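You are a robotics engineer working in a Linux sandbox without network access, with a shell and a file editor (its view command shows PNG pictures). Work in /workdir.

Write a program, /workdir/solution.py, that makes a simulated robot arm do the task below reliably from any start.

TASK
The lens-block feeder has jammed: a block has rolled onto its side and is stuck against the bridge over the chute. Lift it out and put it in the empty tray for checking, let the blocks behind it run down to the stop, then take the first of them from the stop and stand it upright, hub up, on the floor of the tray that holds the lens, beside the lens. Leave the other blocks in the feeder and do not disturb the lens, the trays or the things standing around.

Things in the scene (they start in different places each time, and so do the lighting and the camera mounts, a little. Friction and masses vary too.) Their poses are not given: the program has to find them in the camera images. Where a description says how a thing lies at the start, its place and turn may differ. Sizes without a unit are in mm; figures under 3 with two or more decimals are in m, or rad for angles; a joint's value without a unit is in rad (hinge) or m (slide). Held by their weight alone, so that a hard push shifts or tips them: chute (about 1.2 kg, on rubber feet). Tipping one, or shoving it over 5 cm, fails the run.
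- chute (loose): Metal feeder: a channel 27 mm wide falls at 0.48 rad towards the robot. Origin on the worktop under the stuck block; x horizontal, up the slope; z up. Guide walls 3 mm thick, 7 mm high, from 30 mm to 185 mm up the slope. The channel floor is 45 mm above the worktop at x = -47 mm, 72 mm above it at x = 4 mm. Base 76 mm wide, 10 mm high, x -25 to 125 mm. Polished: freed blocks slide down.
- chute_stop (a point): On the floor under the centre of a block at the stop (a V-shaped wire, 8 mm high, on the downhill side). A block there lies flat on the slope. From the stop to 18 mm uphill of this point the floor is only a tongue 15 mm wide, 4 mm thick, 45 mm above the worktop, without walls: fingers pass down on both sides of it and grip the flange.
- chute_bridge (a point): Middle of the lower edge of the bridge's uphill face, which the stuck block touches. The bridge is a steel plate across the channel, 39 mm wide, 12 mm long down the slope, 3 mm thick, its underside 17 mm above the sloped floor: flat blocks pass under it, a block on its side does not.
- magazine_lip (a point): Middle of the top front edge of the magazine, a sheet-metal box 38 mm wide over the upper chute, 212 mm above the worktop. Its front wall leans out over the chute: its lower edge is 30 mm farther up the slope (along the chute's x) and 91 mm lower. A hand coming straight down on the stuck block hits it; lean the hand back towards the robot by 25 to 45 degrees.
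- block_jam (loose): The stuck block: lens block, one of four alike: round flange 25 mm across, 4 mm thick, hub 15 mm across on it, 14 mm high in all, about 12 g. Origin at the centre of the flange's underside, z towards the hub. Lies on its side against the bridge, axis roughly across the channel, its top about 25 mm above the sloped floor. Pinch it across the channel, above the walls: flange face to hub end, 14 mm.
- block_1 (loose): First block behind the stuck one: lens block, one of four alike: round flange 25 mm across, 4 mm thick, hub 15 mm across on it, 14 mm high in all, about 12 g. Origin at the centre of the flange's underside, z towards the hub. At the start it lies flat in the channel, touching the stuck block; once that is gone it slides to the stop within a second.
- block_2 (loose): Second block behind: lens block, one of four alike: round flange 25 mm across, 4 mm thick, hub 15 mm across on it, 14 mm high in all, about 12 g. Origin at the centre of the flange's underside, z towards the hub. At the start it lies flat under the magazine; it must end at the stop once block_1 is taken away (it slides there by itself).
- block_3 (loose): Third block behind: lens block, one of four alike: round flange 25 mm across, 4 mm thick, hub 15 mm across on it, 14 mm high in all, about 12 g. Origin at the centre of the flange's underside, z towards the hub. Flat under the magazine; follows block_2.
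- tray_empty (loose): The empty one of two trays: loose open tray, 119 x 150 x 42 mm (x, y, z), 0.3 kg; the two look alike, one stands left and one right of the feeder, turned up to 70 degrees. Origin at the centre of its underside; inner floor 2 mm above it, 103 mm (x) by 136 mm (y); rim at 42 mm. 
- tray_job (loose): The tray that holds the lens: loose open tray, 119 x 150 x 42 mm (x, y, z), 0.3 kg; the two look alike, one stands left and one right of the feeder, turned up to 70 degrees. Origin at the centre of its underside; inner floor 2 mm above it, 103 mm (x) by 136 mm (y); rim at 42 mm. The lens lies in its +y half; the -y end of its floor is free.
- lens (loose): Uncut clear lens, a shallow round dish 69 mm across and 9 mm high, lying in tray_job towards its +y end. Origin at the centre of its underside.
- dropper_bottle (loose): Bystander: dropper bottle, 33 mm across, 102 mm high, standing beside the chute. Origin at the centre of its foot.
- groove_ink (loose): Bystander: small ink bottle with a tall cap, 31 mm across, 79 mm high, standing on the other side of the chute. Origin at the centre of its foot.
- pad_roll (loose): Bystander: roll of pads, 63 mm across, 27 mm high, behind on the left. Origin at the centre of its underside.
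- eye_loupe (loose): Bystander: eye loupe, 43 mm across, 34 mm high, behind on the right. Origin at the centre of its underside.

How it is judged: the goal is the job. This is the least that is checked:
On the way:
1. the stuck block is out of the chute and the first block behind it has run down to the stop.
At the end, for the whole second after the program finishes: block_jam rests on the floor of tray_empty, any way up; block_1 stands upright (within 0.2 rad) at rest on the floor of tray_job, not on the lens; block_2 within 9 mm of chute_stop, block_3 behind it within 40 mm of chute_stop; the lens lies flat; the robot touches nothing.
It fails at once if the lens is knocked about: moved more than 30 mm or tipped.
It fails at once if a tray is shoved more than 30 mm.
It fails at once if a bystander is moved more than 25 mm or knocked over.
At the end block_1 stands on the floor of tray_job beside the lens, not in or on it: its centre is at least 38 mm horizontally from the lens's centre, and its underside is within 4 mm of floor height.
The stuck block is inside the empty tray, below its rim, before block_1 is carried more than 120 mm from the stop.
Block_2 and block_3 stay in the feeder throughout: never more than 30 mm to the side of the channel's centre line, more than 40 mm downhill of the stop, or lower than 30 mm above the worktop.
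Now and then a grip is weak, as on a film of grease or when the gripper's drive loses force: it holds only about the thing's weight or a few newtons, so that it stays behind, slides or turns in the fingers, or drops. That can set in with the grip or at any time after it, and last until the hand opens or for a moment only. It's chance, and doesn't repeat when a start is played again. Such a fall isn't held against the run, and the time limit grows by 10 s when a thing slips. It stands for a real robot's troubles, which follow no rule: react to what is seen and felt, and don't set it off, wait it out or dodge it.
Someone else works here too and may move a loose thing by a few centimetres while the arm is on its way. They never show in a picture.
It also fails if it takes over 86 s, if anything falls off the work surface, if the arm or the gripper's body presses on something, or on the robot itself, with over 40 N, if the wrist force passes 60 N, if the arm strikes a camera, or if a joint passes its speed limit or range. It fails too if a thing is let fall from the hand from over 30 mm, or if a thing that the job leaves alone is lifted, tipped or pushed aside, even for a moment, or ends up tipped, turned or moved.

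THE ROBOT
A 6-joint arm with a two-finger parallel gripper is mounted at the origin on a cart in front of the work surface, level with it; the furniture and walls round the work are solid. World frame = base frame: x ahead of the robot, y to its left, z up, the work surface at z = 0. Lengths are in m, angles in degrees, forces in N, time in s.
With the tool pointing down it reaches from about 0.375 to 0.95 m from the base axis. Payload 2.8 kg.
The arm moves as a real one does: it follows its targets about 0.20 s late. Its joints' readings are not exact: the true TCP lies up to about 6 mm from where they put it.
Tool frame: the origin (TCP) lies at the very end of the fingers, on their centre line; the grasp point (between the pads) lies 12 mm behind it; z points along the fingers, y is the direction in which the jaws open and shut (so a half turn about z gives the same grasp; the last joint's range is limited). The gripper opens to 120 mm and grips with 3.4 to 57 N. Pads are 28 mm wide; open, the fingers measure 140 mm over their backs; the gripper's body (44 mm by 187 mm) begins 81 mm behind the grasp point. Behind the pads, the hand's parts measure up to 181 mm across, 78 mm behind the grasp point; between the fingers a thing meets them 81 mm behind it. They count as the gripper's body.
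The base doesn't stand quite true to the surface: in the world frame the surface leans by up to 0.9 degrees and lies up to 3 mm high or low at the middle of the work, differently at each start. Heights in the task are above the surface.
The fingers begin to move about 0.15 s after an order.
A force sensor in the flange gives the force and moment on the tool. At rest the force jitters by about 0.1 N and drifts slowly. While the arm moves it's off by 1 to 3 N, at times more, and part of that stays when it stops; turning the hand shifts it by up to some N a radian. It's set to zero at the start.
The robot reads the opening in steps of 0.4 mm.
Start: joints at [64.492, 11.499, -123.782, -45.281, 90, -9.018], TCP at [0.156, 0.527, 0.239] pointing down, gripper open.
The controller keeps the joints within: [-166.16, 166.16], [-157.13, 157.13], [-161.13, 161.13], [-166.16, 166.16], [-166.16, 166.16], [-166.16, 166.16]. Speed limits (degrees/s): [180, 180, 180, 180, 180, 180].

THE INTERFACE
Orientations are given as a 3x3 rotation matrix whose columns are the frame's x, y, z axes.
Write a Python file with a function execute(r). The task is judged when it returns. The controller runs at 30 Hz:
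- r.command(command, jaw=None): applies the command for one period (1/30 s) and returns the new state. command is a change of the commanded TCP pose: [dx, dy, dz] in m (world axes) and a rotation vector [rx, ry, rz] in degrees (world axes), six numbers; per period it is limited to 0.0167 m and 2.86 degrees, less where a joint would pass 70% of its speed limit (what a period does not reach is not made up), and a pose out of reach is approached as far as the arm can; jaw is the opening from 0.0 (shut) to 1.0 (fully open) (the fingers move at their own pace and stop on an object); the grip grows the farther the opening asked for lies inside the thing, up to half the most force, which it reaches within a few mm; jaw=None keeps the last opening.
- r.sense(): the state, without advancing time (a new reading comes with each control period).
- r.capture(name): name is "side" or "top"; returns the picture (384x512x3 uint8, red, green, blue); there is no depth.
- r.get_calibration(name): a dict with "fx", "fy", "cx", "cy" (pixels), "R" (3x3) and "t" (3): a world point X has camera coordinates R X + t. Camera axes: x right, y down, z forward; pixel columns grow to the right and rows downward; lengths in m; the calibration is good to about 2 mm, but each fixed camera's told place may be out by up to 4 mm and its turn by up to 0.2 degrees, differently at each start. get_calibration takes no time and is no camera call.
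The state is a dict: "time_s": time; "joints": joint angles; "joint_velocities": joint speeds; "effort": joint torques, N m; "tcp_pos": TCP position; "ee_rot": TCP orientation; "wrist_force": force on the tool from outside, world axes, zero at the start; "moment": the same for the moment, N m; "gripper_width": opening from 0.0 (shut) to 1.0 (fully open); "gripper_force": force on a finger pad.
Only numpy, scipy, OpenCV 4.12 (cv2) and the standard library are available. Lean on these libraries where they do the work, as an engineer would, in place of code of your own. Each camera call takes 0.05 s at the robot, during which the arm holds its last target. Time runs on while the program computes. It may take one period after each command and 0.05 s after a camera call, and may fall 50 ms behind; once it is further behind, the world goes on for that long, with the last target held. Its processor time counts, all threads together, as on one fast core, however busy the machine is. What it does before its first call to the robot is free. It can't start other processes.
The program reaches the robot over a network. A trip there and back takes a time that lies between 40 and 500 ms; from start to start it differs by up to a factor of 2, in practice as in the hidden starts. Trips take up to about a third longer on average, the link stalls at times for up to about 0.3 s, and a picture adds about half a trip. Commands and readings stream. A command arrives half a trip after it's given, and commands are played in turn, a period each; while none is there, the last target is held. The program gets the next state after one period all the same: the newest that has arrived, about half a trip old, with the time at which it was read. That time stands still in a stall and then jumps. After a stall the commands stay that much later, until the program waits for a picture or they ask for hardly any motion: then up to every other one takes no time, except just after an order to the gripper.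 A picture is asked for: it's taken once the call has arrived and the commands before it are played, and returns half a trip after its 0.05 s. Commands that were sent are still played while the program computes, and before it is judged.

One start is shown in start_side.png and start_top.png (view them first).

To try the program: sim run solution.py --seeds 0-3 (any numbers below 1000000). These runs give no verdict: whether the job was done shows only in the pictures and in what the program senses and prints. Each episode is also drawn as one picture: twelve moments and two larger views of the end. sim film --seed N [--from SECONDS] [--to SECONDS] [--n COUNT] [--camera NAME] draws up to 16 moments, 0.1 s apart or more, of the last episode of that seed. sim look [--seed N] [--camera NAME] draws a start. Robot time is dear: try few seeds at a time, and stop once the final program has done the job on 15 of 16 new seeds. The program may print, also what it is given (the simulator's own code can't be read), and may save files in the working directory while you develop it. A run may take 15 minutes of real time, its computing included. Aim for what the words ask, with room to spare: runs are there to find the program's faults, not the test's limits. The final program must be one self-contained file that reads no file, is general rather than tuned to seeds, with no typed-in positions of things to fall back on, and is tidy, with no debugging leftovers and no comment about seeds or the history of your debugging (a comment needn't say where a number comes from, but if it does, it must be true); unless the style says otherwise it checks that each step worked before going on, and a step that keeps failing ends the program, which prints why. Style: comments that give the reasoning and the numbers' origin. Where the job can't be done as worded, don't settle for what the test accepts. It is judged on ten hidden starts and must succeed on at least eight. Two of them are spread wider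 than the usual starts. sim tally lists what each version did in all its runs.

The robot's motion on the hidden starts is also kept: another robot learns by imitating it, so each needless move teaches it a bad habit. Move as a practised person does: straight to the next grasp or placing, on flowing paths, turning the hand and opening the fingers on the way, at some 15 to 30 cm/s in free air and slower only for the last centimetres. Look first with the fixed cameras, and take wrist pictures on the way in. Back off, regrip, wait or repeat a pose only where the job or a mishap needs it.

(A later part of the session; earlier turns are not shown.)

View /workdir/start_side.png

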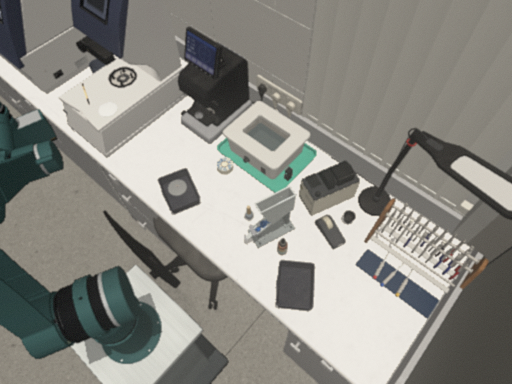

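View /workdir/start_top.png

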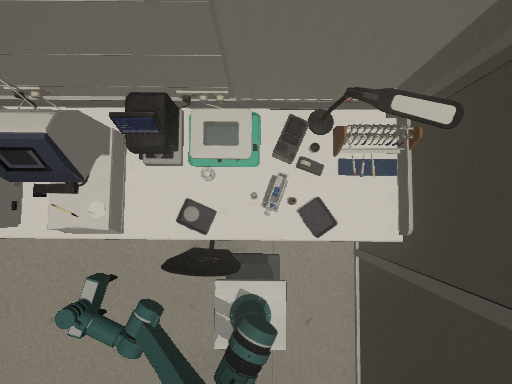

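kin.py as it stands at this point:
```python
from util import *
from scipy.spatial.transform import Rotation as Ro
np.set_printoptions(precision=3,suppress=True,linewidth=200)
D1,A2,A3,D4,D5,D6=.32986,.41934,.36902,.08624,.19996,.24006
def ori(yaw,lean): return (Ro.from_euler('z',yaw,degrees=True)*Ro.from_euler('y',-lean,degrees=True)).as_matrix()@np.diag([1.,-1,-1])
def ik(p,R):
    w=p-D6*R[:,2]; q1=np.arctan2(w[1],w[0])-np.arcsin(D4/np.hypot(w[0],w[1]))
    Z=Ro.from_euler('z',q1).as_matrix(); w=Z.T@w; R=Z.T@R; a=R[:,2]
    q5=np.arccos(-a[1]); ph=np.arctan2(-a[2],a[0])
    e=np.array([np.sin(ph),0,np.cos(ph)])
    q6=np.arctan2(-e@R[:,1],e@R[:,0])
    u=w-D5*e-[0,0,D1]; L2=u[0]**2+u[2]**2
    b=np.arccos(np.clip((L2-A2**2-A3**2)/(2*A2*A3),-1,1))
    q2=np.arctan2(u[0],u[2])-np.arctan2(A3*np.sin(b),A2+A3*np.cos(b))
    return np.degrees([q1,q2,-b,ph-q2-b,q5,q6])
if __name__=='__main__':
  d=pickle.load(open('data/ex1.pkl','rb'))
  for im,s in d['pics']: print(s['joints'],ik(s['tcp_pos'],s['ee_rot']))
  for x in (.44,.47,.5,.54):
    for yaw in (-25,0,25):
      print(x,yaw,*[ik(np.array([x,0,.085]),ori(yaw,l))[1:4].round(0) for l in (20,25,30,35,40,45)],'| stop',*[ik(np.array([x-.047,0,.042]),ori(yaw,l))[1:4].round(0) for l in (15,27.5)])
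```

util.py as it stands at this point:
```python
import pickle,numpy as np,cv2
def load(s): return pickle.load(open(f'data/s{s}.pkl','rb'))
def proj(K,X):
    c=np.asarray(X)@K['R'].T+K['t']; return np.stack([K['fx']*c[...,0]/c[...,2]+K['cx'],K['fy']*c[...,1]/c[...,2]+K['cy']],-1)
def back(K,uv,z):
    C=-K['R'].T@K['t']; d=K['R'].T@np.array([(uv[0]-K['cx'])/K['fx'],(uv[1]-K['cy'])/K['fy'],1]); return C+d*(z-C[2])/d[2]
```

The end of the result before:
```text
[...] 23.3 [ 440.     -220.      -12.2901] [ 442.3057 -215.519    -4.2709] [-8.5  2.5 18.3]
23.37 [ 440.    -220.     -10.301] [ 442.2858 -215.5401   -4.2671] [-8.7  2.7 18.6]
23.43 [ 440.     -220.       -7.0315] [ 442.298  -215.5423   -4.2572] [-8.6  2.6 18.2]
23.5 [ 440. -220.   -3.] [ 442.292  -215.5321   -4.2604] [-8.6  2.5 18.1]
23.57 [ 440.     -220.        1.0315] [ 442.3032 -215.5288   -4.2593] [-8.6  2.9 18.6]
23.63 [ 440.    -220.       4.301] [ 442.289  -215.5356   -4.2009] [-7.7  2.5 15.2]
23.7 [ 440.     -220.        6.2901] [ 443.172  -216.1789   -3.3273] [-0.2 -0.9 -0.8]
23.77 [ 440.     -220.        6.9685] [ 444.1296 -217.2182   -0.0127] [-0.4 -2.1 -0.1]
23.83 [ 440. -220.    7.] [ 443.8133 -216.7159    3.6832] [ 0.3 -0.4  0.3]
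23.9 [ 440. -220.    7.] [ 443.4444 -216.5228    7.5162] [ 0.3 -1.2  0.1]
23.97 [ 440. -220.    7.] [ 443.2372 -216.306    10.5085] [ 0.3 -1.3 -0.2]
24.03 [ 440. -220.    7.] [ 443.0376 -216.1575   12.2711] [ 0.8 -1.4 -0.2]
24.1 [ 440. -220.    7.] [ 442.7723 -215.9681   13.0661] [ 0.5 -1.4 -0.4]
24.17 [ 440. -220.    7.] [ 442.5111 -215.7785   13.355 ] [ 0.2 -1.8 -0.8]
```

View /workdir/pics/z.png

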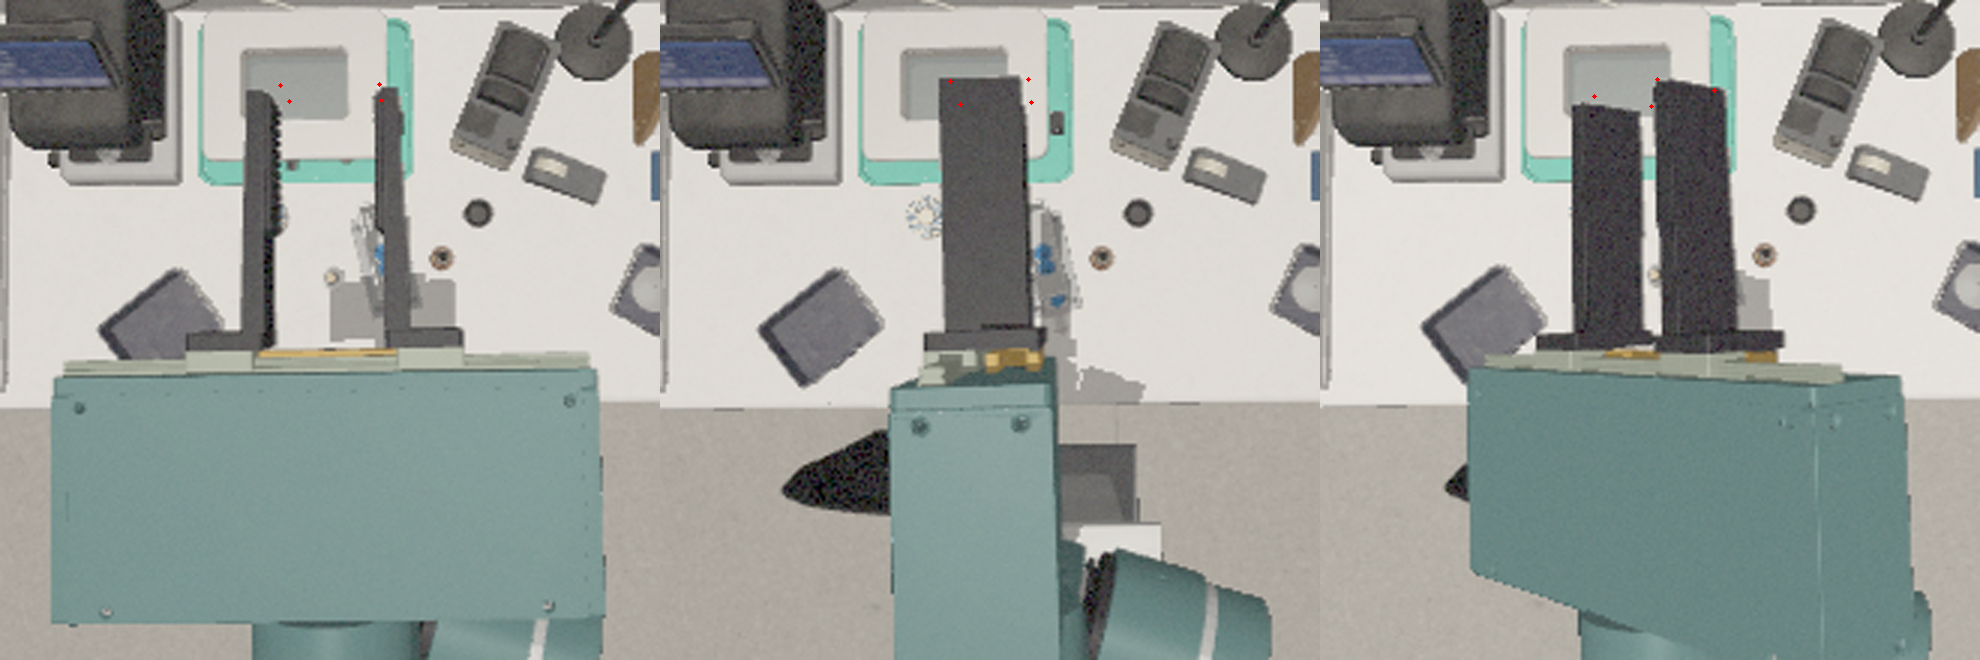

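```bash
cd /workdir; python3 - <<'E'
from kin import *
d=pickle.load(open('data/ex2.pkl','rb'))
q0=np.radians([64.492, 11.499, -123.782, -45.281, 90, -9.018])
def fk(q):
    r=lambda a,t:Ro.from_euler(a,t).as_matrix()
    R1=r('z',q[0]);R2=R1@r('y',q[1]);R3=R2@r('y',-q[2]);R4=R3@r('y',q[3]);R5=R4@r('z',q[4]);R6=R5@r('y',-q[5])
    return np.array([0,0,D1])+D4*R1[:,1]+A2*R2[:,2]+A3*R3[:,2]+D5*R4[:,2]-D6*R5[:,1],R6@np.array([[0,-1,0],[0,0,-1],[1,0,0]])
p0,R0=fk(q0);print(p0)
L=d['log'];dp=p0-L[0][0];dR=L[0][1].T@R0
for i,(p,R,j,s) in enumerate(L):
    if i%12==0: print(i,round(s['time_s'],2),s['joints']-ik(p+dp,R@dR),s['joint_velocities'].round(0),(s['tcp_pos']-p-dp)*1e3,s['effort'].round(1))
for k in range(20): print(load(k)['s0']['joints']-np.degrees(q0))
E
```

```text
[0.156 0.527 0.239]
0 0.0 [-0.006  0.29  -0.384  0.274 -0.002 -0.   ] [-0.  1. -1.  1. -0. -0.] [-2.098 -4.566 -6.738] [  0.3 -23.4  15.1  -3.8   0.   -0. ]
12 0.38 [ 1.652  2.545  0.741  0.338  0.319 -0.203] [-0. -1.  0. -0.  0.  0.] [-15.675   6.265 -19.109] [-11.7 -47.1  16.4  -5.4  -0.2   0.1]
24 0.78 [ 6.452  7.578  2.579 -0.441  0.802 -0.266] [-15. -19.  -8.  -0.  -2.   1.] [-49.414  38.78  -45.466] [-12.9 -46.1   7.5  -7.   -1.    0.8]
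36 1.18 [11.2    8.468 -0.166 -2.076 -0.284  0.581] [-31. -29.  -5.   5.  -1.   0.] [-75.593  62.98  -68.105] [-14.2 -37.6   9.8  -1.   -1.    0.3]
48 1.57 [11.306  2.9   -4.761 -1.026 -2.311  0.281] [-38. -17.  10.   3.   5.  -1.] [-76.516  59.557 -72.243] [-12.6 -25.1  28.5  -1.    1.   -0.8]
60 1.98 [ 6.414 -0.888 -4.814 -0.122 -1.99  -0.994] [-27.  -0.  15.  -0.   7.   3.] [-48.229  36.353 -45.583] [ -9.6 -23.6  28.2  -1.5   1.    0.8]
72 2.38 [ 1.423 -0.811 -1.48   0.074 -0.552 -0.402] [-9.  5.  9.  0.  3.  2.] [-13.363   7.775  -9.654] [-8.4  6.4 27.5 -4.4  1.   0.8]
84 2.77 [ 0.342  0.371 -0.233  0.21  -0.006  0.027] [-1.  0.  1.  0.  0.  0.] [-1.132  3.067 -7.335] [-9.8  5.5 28.3 -6.2  1.   0.8]
96 3.17 [ 1.917  2.603 -1.195  1.015  0.022  0.386] [-4. -6.  3. -3. -0. -0.] [ -1.072  18.774 -44.096] [-10.9 -31.3  29.6  -7.1   0.7  -0.1]
108 3.58 [ 4.345  2.676 -3.482  2.7   -0.936  0.571] [-11. -10.   8.  -6.   3.  -2.] [ -3.925  36.731 -81.126] [-11.8 -26.4  29.7  -6.9   1.1  -0.8]
120 3.98 [ 6.502 -0.128 -6.685  4.796 -2.76  -0.238] [-19.  -4.  17. -13.   6.  -1.] [  -4.976   47.732 -104.291] [-12.3 -20.6  29.8  -6.5   1.1  -0.8]
132 4.38 [ 6.594 -4.227 -9.275  5.207 -3.385 -2.477] [-22.   8.  27. -17.  11.   5.] [-10.346  45.885 -93.83 ] [-11.7  17.8  28.   -5.6   1.1   0.8]
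144 4.78 [ 4.21  -5.198 -9.001  3.2   -1.797 -3.21 ] [-17.  15.  31. -14.   8.  10.] [-10.387  32.654 -63.184] [-10.1  12.8  26.7  -4.7   1.    0.8]
156 5.17 [ 1.465 -2.894 -4.361  0.832 -0.415 -1.706] [-8. 11. 21. -6.  2.  7.] [ -9.128  14.131 -21.233] [-9.3  6.9 24.1 -4.   1.   0.8]
168 5.58 [ 0.106 -0.316 -0.39   0.029 -0.024 -0.194] [-1.  3.  4. -1.  0.  2.] [-1.665  1.354 -1.146] [-9.5  3.5 23.7 -3.9  1.   0.8]
180 6.42 [ 0.     0.002  0.004 -0.016  0.002  0.002] [-0. -0.  0. -0. -0. -0.] [-0.056  0.017  0.076] [-10.    5.4  24.1  -3.4   0.9   0.8]
192 6.83 [ 0.08   0.003  0.011  0.004 -0.191  6.107] [-0.  0. -0.  0. -0. -7.] [-0.028 -0.064  0.062] [-10.    5.4  24.1  -3.1   1.   -0.8]
204 7.22 [ 0.271  0.02  -0.024 -0.118 -0.592 20.424] [ -1.   0.  -0.   0.   2. -49.] [-0.008  0.025  0.05 ] [-10.1   5.3  24.   -3.2   1.   -1.2]
216 7.62 [ 0.292  0.095 -0.193 -0.711 -0.645 28.671] [ -1.   0.   1.   0.   2. -63.] [-0.02   0.003  0.085] [-10.1   3.2  24.5  -1.    0.9  -1.3]
228 8.03 [ 0.112  0.166 -0.159 -1.007 -0.254 20.679] [ -1.  -0.   1.   2.   1. -72.] [-0.279  0.053  0.952] [-9.9 -2.2 24.2  1.8  0.9 -1.2]
240 8.43 [ 0.011  0.179 -0.029 -0.585 -0.027  4.363] [  0.   0.   0.   1.   0. -28.] [ 0.528 -0.185  0.44 ] [-9.9 -6.1 24.1  1.8  0.9 -0.9]
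252 8.82 [-0.001  0.177  0.002 -0.136  0.004  0.142] [-0.  0.  0.  1.  0. -2.] [ 1.823 -0.562 -1.021] [-10.  -21.1  24.2   1.8   0.9  -0.8]
264 9.68 [-0.018 -0.017  0.055  0.157  0.041 -6.101] [ 0.  0.  0.  0.  0. -0.] [-0.033  0.003  0.059] [ -9.9 -27.9  24.4   2.2   0.9   0.9]
276 10.08 [ -0.177  -0.095   0.25    0.821   0.397 -20.235] [-0. -0.  0. -0.  0. 54.] [0.006 0.004 0.021] [ -6.8 -24.5  20.5  -1.7   0.2   1.2]
288 10.48 [-0.312 -0.126  0.327  0.73   0.473 -9.384] [-0. -0. -0. -1. -1. 50.] [-1.145 -0.569  1.409] [  2.4 -19.8  14.9  -3.9  -1.    1. ]
300 10.88 [-0.286 -0.132  0.334  0.272  0.137 -0.404] [ 1. -0. -0. -1. -0.  4.] [-2.792 -1.229  3.331] [ 10.6 -12.5   6.   -3.8  -0.9   0.8]
312 11.73 [ 0.022  0.165  0.328 -0.057  0.105 -0.07 ] [-0. -0. -0. -0.  0.  0.] [-0.032  0.638  1.96 ] [10.   5.2  7.2 -3.7 -1.   0.8]
324 12.13 [ 0.349  2.625  3.839 -1.152  1.222 -0.942] [-0. -4. -8.  0. -2.  2.] [ 7.518  6.082 19.742] [  3.5 -35.7   7.8  -0.2  -0.9   0.8]
336 12.53 [ 1.161  4.704  7.98  -3.631  2.697 -2.574] [ -2. -13. -22.   8.  -7.   6.] [ 6.729 20.111 59.088] [-10.3 -29.6   6.4   1.7  -1.    0.8]
348 12.93 [ 2.264  4.979  8.714 -7.179  2.865 -4.104] [ -5. -17. -29.  19. -10.  12.] [10.208 29.873 91.167] [-10.9 -24.9   7.9   1.3  -1.    0.9]
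360 13.33 [ 3.372  2.474  6.741 -8.956  1.795 -4.42 ] [ -9. -12. -25.  28.  -7.  15.] [ 12.084  34.587 106.448] [-11.2 -18.9   9.8   0.6  -0.9   0.9]
372 13.73 [ 3.555 -1.411  4.213 -7.137  0.934 -3.61 ] [-11.   0. -17.  26.  -4.  13.] [11.692 32.602 99.703] [-10.9 -15.6  11.3  -0.2  -0.9   0.8]
384 14.13 [ 2.758 -4.23   2.041 -3.836  0.575 -2.511] [-9. 11. -8. 15. -2.  9.] [ 7.013 26.024 78.115] [-11.   17.8  12.6  -0.8  -0.9   0.8]
396 14.53 [ 1.33  -2.922  0.715 -1.476  0.305 -1.309] [-6. 12. -3.  6. -1.  5.] [ 4.623 12.124 39.369] [-9.7  9.3 12.5 -1.1 -0.9  0.8]
408 14.93 [ 0.281 -0.693  0.123 -0.279  0.07  -0.286] [-2.  4. -1.  2. -0.  2.] [1.069 2.529 8.431] [-9.6  5.8 12.2 -1.1 -0.9  0.8]
420 15.33 [ 0.109 -0.406  1.628  1.969 -0.014  0.087] [-0.  0. -1. -0. -0. -0.] [ 0.62   0.629 12.25 ] [-10.    7.2  11.2  -1.6  -0.9   0.8]
432 15.73 [ 0.556 -3.999  8.307 12.373 -0.128  0.73 ] [ -1.   6. -19. -24.  -0.   0.] [ 2.842  3.143 66.551] [-10.5  11.1   8.4  -7.5  -0.6  -0.9]
444 16.13 [  0.935 -15.558   9.696  25.218  -0.334   1.092] [ -3.  32. -33. -66.   0.  -3.] [  6.066   3.69  110.937] [-10.8  19.5   7.4  -8.1   0.4  -0.8]
456 16.53 [  0.869 -22.844   1.958  24.807  -0.42    1.033] [ -3.  73. -15. -88.   0.  -3.] [  7.079   1.66  101.843] [-10.5  11.9   4.   -8.2   1.   -0.8]
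468 16.93 [  0.401 -10.712  -2.025   9.387  -0.346   0.595] [ -2.  52.   5. -45.   0.  -2.] [-0.083  2.478 44.719] [-10.  -15.9  13.   -7.7   1.   -0.8]
480 17.33 [ 0.03  -0.693 -0.291  0.943 -0.2    0.168] [-0.  7.  3. -8.  1. -1.] [-2.323  1.067  1.097] [-10.  -21.7   7.2  -7.2   1.   -0.8]
492 17.73 [ 0.005 -0.293 -0.085  0.212 -0.034  0.029] [-0.  0.  0. -1.  0. -0.] [-0.07  -0.087  1.354] [-10.3 -14.8   7.2  -7.    1.   -0.8]
504 18.13 [ 0.002 -0.4   -0.119  0.284 -0.006  0.005] [ 0.  1.  0. -1.  0.  0.] [-0.01  -0.02   1.876] [-10.3 -15.    7.2  -7.    1.   -0.8]
516 18.53 [ 0.001 -0.4   -0.119  0.276 -0.001  0.001] [-0.  1.  0. -1. -0. -0.] [ 0.034 -0.036  1.91 ] [-10.3 -15.1   7.1  -7.    1.   -0.8]
528 18.93 [-0.    -0.394 -0.125  0.271  0.     0.   ] [ 0.  1.  0. -1. -0. -0.] [-0.005 -0.012  1.878] [-10.3 -15.2   7.   -7.    1.   -0.8]
540 19.33 [-0.001 -0.396 -0.126  0.266  0.     0.001] [ 0.  1.  0. -1. -0.  0.] [ 0.018 -0.04   1.912] [-10.3 -15.3   6.9  -7.    1.   -0.8]
552 19.73 [ 0.001 -0.392 -0.128  0.263 -0.001  0.001] [-0.  1.  1. -1.  0.  0.] [ 0.015 -0.017  1.892] [-10.3 -15.4   6.8  -7.    1.   -0.8]
564 20.13 [ 0.001 -0.391 -0.13   0.258  0.     0.001] [ 0.  1.  1. -1.  0.  0.] [ 0.026 -0.026  1.906] [-10.4 -15.5   6.7  -7.    1.   -0.8]
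576 20.53 [-0.    -0.388 -0.131  0.254  0.     0.   ] [ 0.  1.  0. -1.  0.  0.] [ 0.023 -0.033  1.901] [-10.4 -15.6   6.6  -7.    1.   -0.8]
588 20.93 [-0.    -0.385 -0.134  0.251  0.    -0.   ] [-0.  1.  0. -1.  0.  0.] [ 0.01  -0.024  1.891] [-10.4 -15.7   6.6  -7.    1.   -0.8]
600 21.33 [ 0.    -0.382 -0.138  0.245 -0.     0.001] [ 0.  1.  0. -1.  0. -0.] [-0.002 -0.012  1.883] [-10.4 -15.8   6.5  -7.    1.   -0.8]
612 21.73 [ 0.    -0.382 -0.14   0.239 -0.002  0.001] [-0.  1.  1. -1.  0. -0.] [ 0.01  -0.027  1.904] [-10.4 -15.9   6.4  -7.    1.   -0.8]
624 22.13 [-0.    -0.38  -0.142  0.224  0.003 -0.001] [-0.  1.  0. -1.  0. -0.] [ 0.048 -0.039  1.955] [-10.4 -15.9   6.3  -6.9   1.   -0.8]
636 22.53 [ 0.001 -0.148 -0.162 -0.268  0.012 -0.023] [ 0.  0.  0. -0.  0. -0.] [ 0.217 -0.107  2.025] [-10.4 -11.7   9.3  -4.9   1.   -0.8]
648 22.93 [ 0.001 -0.121 -0.165 -0.318  0.012 -0.021] [ 0. -0. -0.  0.  0. -0.] [ 0.211 -0.104  2.003] [-10.4 -11.2   9.5  -4.8   1.   -0.8]
660 23.33 [ 0.001  0.184 -0.048 -0.505  0.013 -0.024] [-0.  0. -0. -0.  0.  0.] [ 0.201 -0.088  0.468] [-10.4 -11.2   9.6  -4.8   1.   -0.8]
672 23.73 [-0.011  3.319  1.368 -2.292 -0.005  0.001] [ -1. -10.  -2.   6.  -1.   0.] [  1.835  -1.598 -15.228] [-10.4 -60.  -12.   -0.9   1.   -0.8]
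684 24.13 [-0.002  0.173  0.11  -0.17  -0.     0.002] [ 0. -1. -1.  1.  0.  0.] [ 0.535 -0.455 -0.478] [-10.4 -49.1  -7.9  -1.    1.   -0.8]
[-0.001  0.288 -0.383  0.275  0.    -0.003]
[ 0.004  0.279 -0.017  0.268  0.001  0.   ]
[ 0.     0.015 -0.375  0.265 -0.002  0.001]
[-0.006  0.29  -0.384  0.274 -0.002 -0.   ]
[ 0.004  0.285 -0.389  0.276  0.002 -0.   ]
[ 0.001  0.289 -0.384  0.273  0.002 -0.002]
[ 0.004  0.285 -0.388  0.274  0.001  0.001]
[-0.003  0.291 -0.383  0.272 -0.    -0.002]
[ 0.001  0.279 -0.019  0.269  0.     0.001]
[ 0.006  0.283 -0.388  0.278  0.     0.   ]
[ 0.004  0.016 -0.379  0.267  0.003 -0.001]
[-0.001  0.286 -0.389  0.272 -0.002  0.001]
[-0.005  0.28  -0.018  0.268 -0.005 -0.   ]
[ 0.004  0.015 -0.378  0.266  0.002 -0.001]
[-0.006  0.28  -0.02   0.268 -0.001 -0.   ]
[-0.002  0.29  -0.384  0.275  0.    -0.   ]
[ 0.001  0.016 -0.38   0.265 -0.001  0.001]
[-0.001  0.29  -0.384  0.276  0.     0.002]
[-0.003  0.004 -0.014  0.264 -0.004 -0.   ]
[-0.006  0.282 -0.018  0.267 -0.004 -0.001]
```

```bash
cd /workdir; python3 - <<'E'
from util import *
T=[]
for s in (0,2,4,6,10,11):
    d=load(s); g=d['top'][0].astype(float).mean(2); K=d['cal_top']
    x,y=np.meshgrid(np.arange(.36,.58,.005),np.arange(-.55,.55,.005)); uv=proj(K,np.stack([x,y,x*0+.03],-1)).astype(np.float32)
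    r=cv2.blur(cv2.remap(g.astype(np.float32),uv[...,0],uv[...,1],1),(22,22))
    row=[]
    for m in (y>.12,y<-.12):
        i=np.argmin(np.where(m&(x>.39),r,999));X=np.array([x.flat[i],y.flat[i],.02]);print(s,X)
        for c in ('top','side'):
            p=proj(d['cal_'+c],X).astype(int)
            row.append(cv2.resize(np.uint8(255*(d[c][0][p[1]-32:p[1]+32,p[0]-32:p[0]+32,::-1]/255.)**.7),None,fx=5,fy=5,interpolation=cv2.INTER_NEAREST))
    T.append(cv2.vconcat(row))
cv2.imwrite('pics/z.png',cv2.hconcat(T))
d=pickle.load(open('data/ex1.pkl','rb'))
import kin
from scipy.spatial.transform import Rotation as Ro
rows=[]
for c in ('side','top'):
  row=[]
  for im,s in [d['pics'][i] for i in (1,4,5)]:
    q=np.radians(s['joints']);r=lambda a,t:Ro.from_euler(a,t).as_matrix()
    R1=r('z',q[0]);R2=R1@r('y',q[1]);R3=R2@r('y',-q[2]);R4=R3@r('y',q[3]);R5=R4@r('z',q[4])
    P=np.cumsum([[0,0,kin.D1],kin.A2*R2[:,2],kin.A3*R3[:,2],kin.D4*R1[:,1],kin.D5*R4[:,2],-kin.D6*R5[:,1]],0)
    I=cv2.resize(np.uint8(255*(im[c][...,::-1]/255.)**.7),None,fx=2,fy=2)
    cv2.polylines(I,[(proj(d['cal'][c],P)*2).astype(np.int32)],False,(0,0,255))
    row.append(I[100:,:700] if c=='side' else I[200:,150:850][:668])
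  rows.append(cv2.hconcat(row))
cv2.imwrite('pics/y.png',cv2.vconcat(rows))
E
```

View /workdir/pics/z.png

View /workdir/pics/y.png

```text
0 [0.485 0.425 0.02 ]
0 [ 0.475 -0.305  0.02 ]
2 [0.435 0.4   0.02 ]
2 [ 0.445 -0.225  0.02 ]
4 [0.445 0.4   0.02 ]
4 [ 0.425 -0.26   0.02 ]
6 [0.435 0.27  0.02 ]
6 [ 0.445 -0.38   0.02 ]
10 [0.5   0.205 0.02 ]
10 [ 0.475 -0.405  0.02 ]
11 [0.46  0.355 0.02 ]
11 [ 0.435 -0.4    0.02 ]
```

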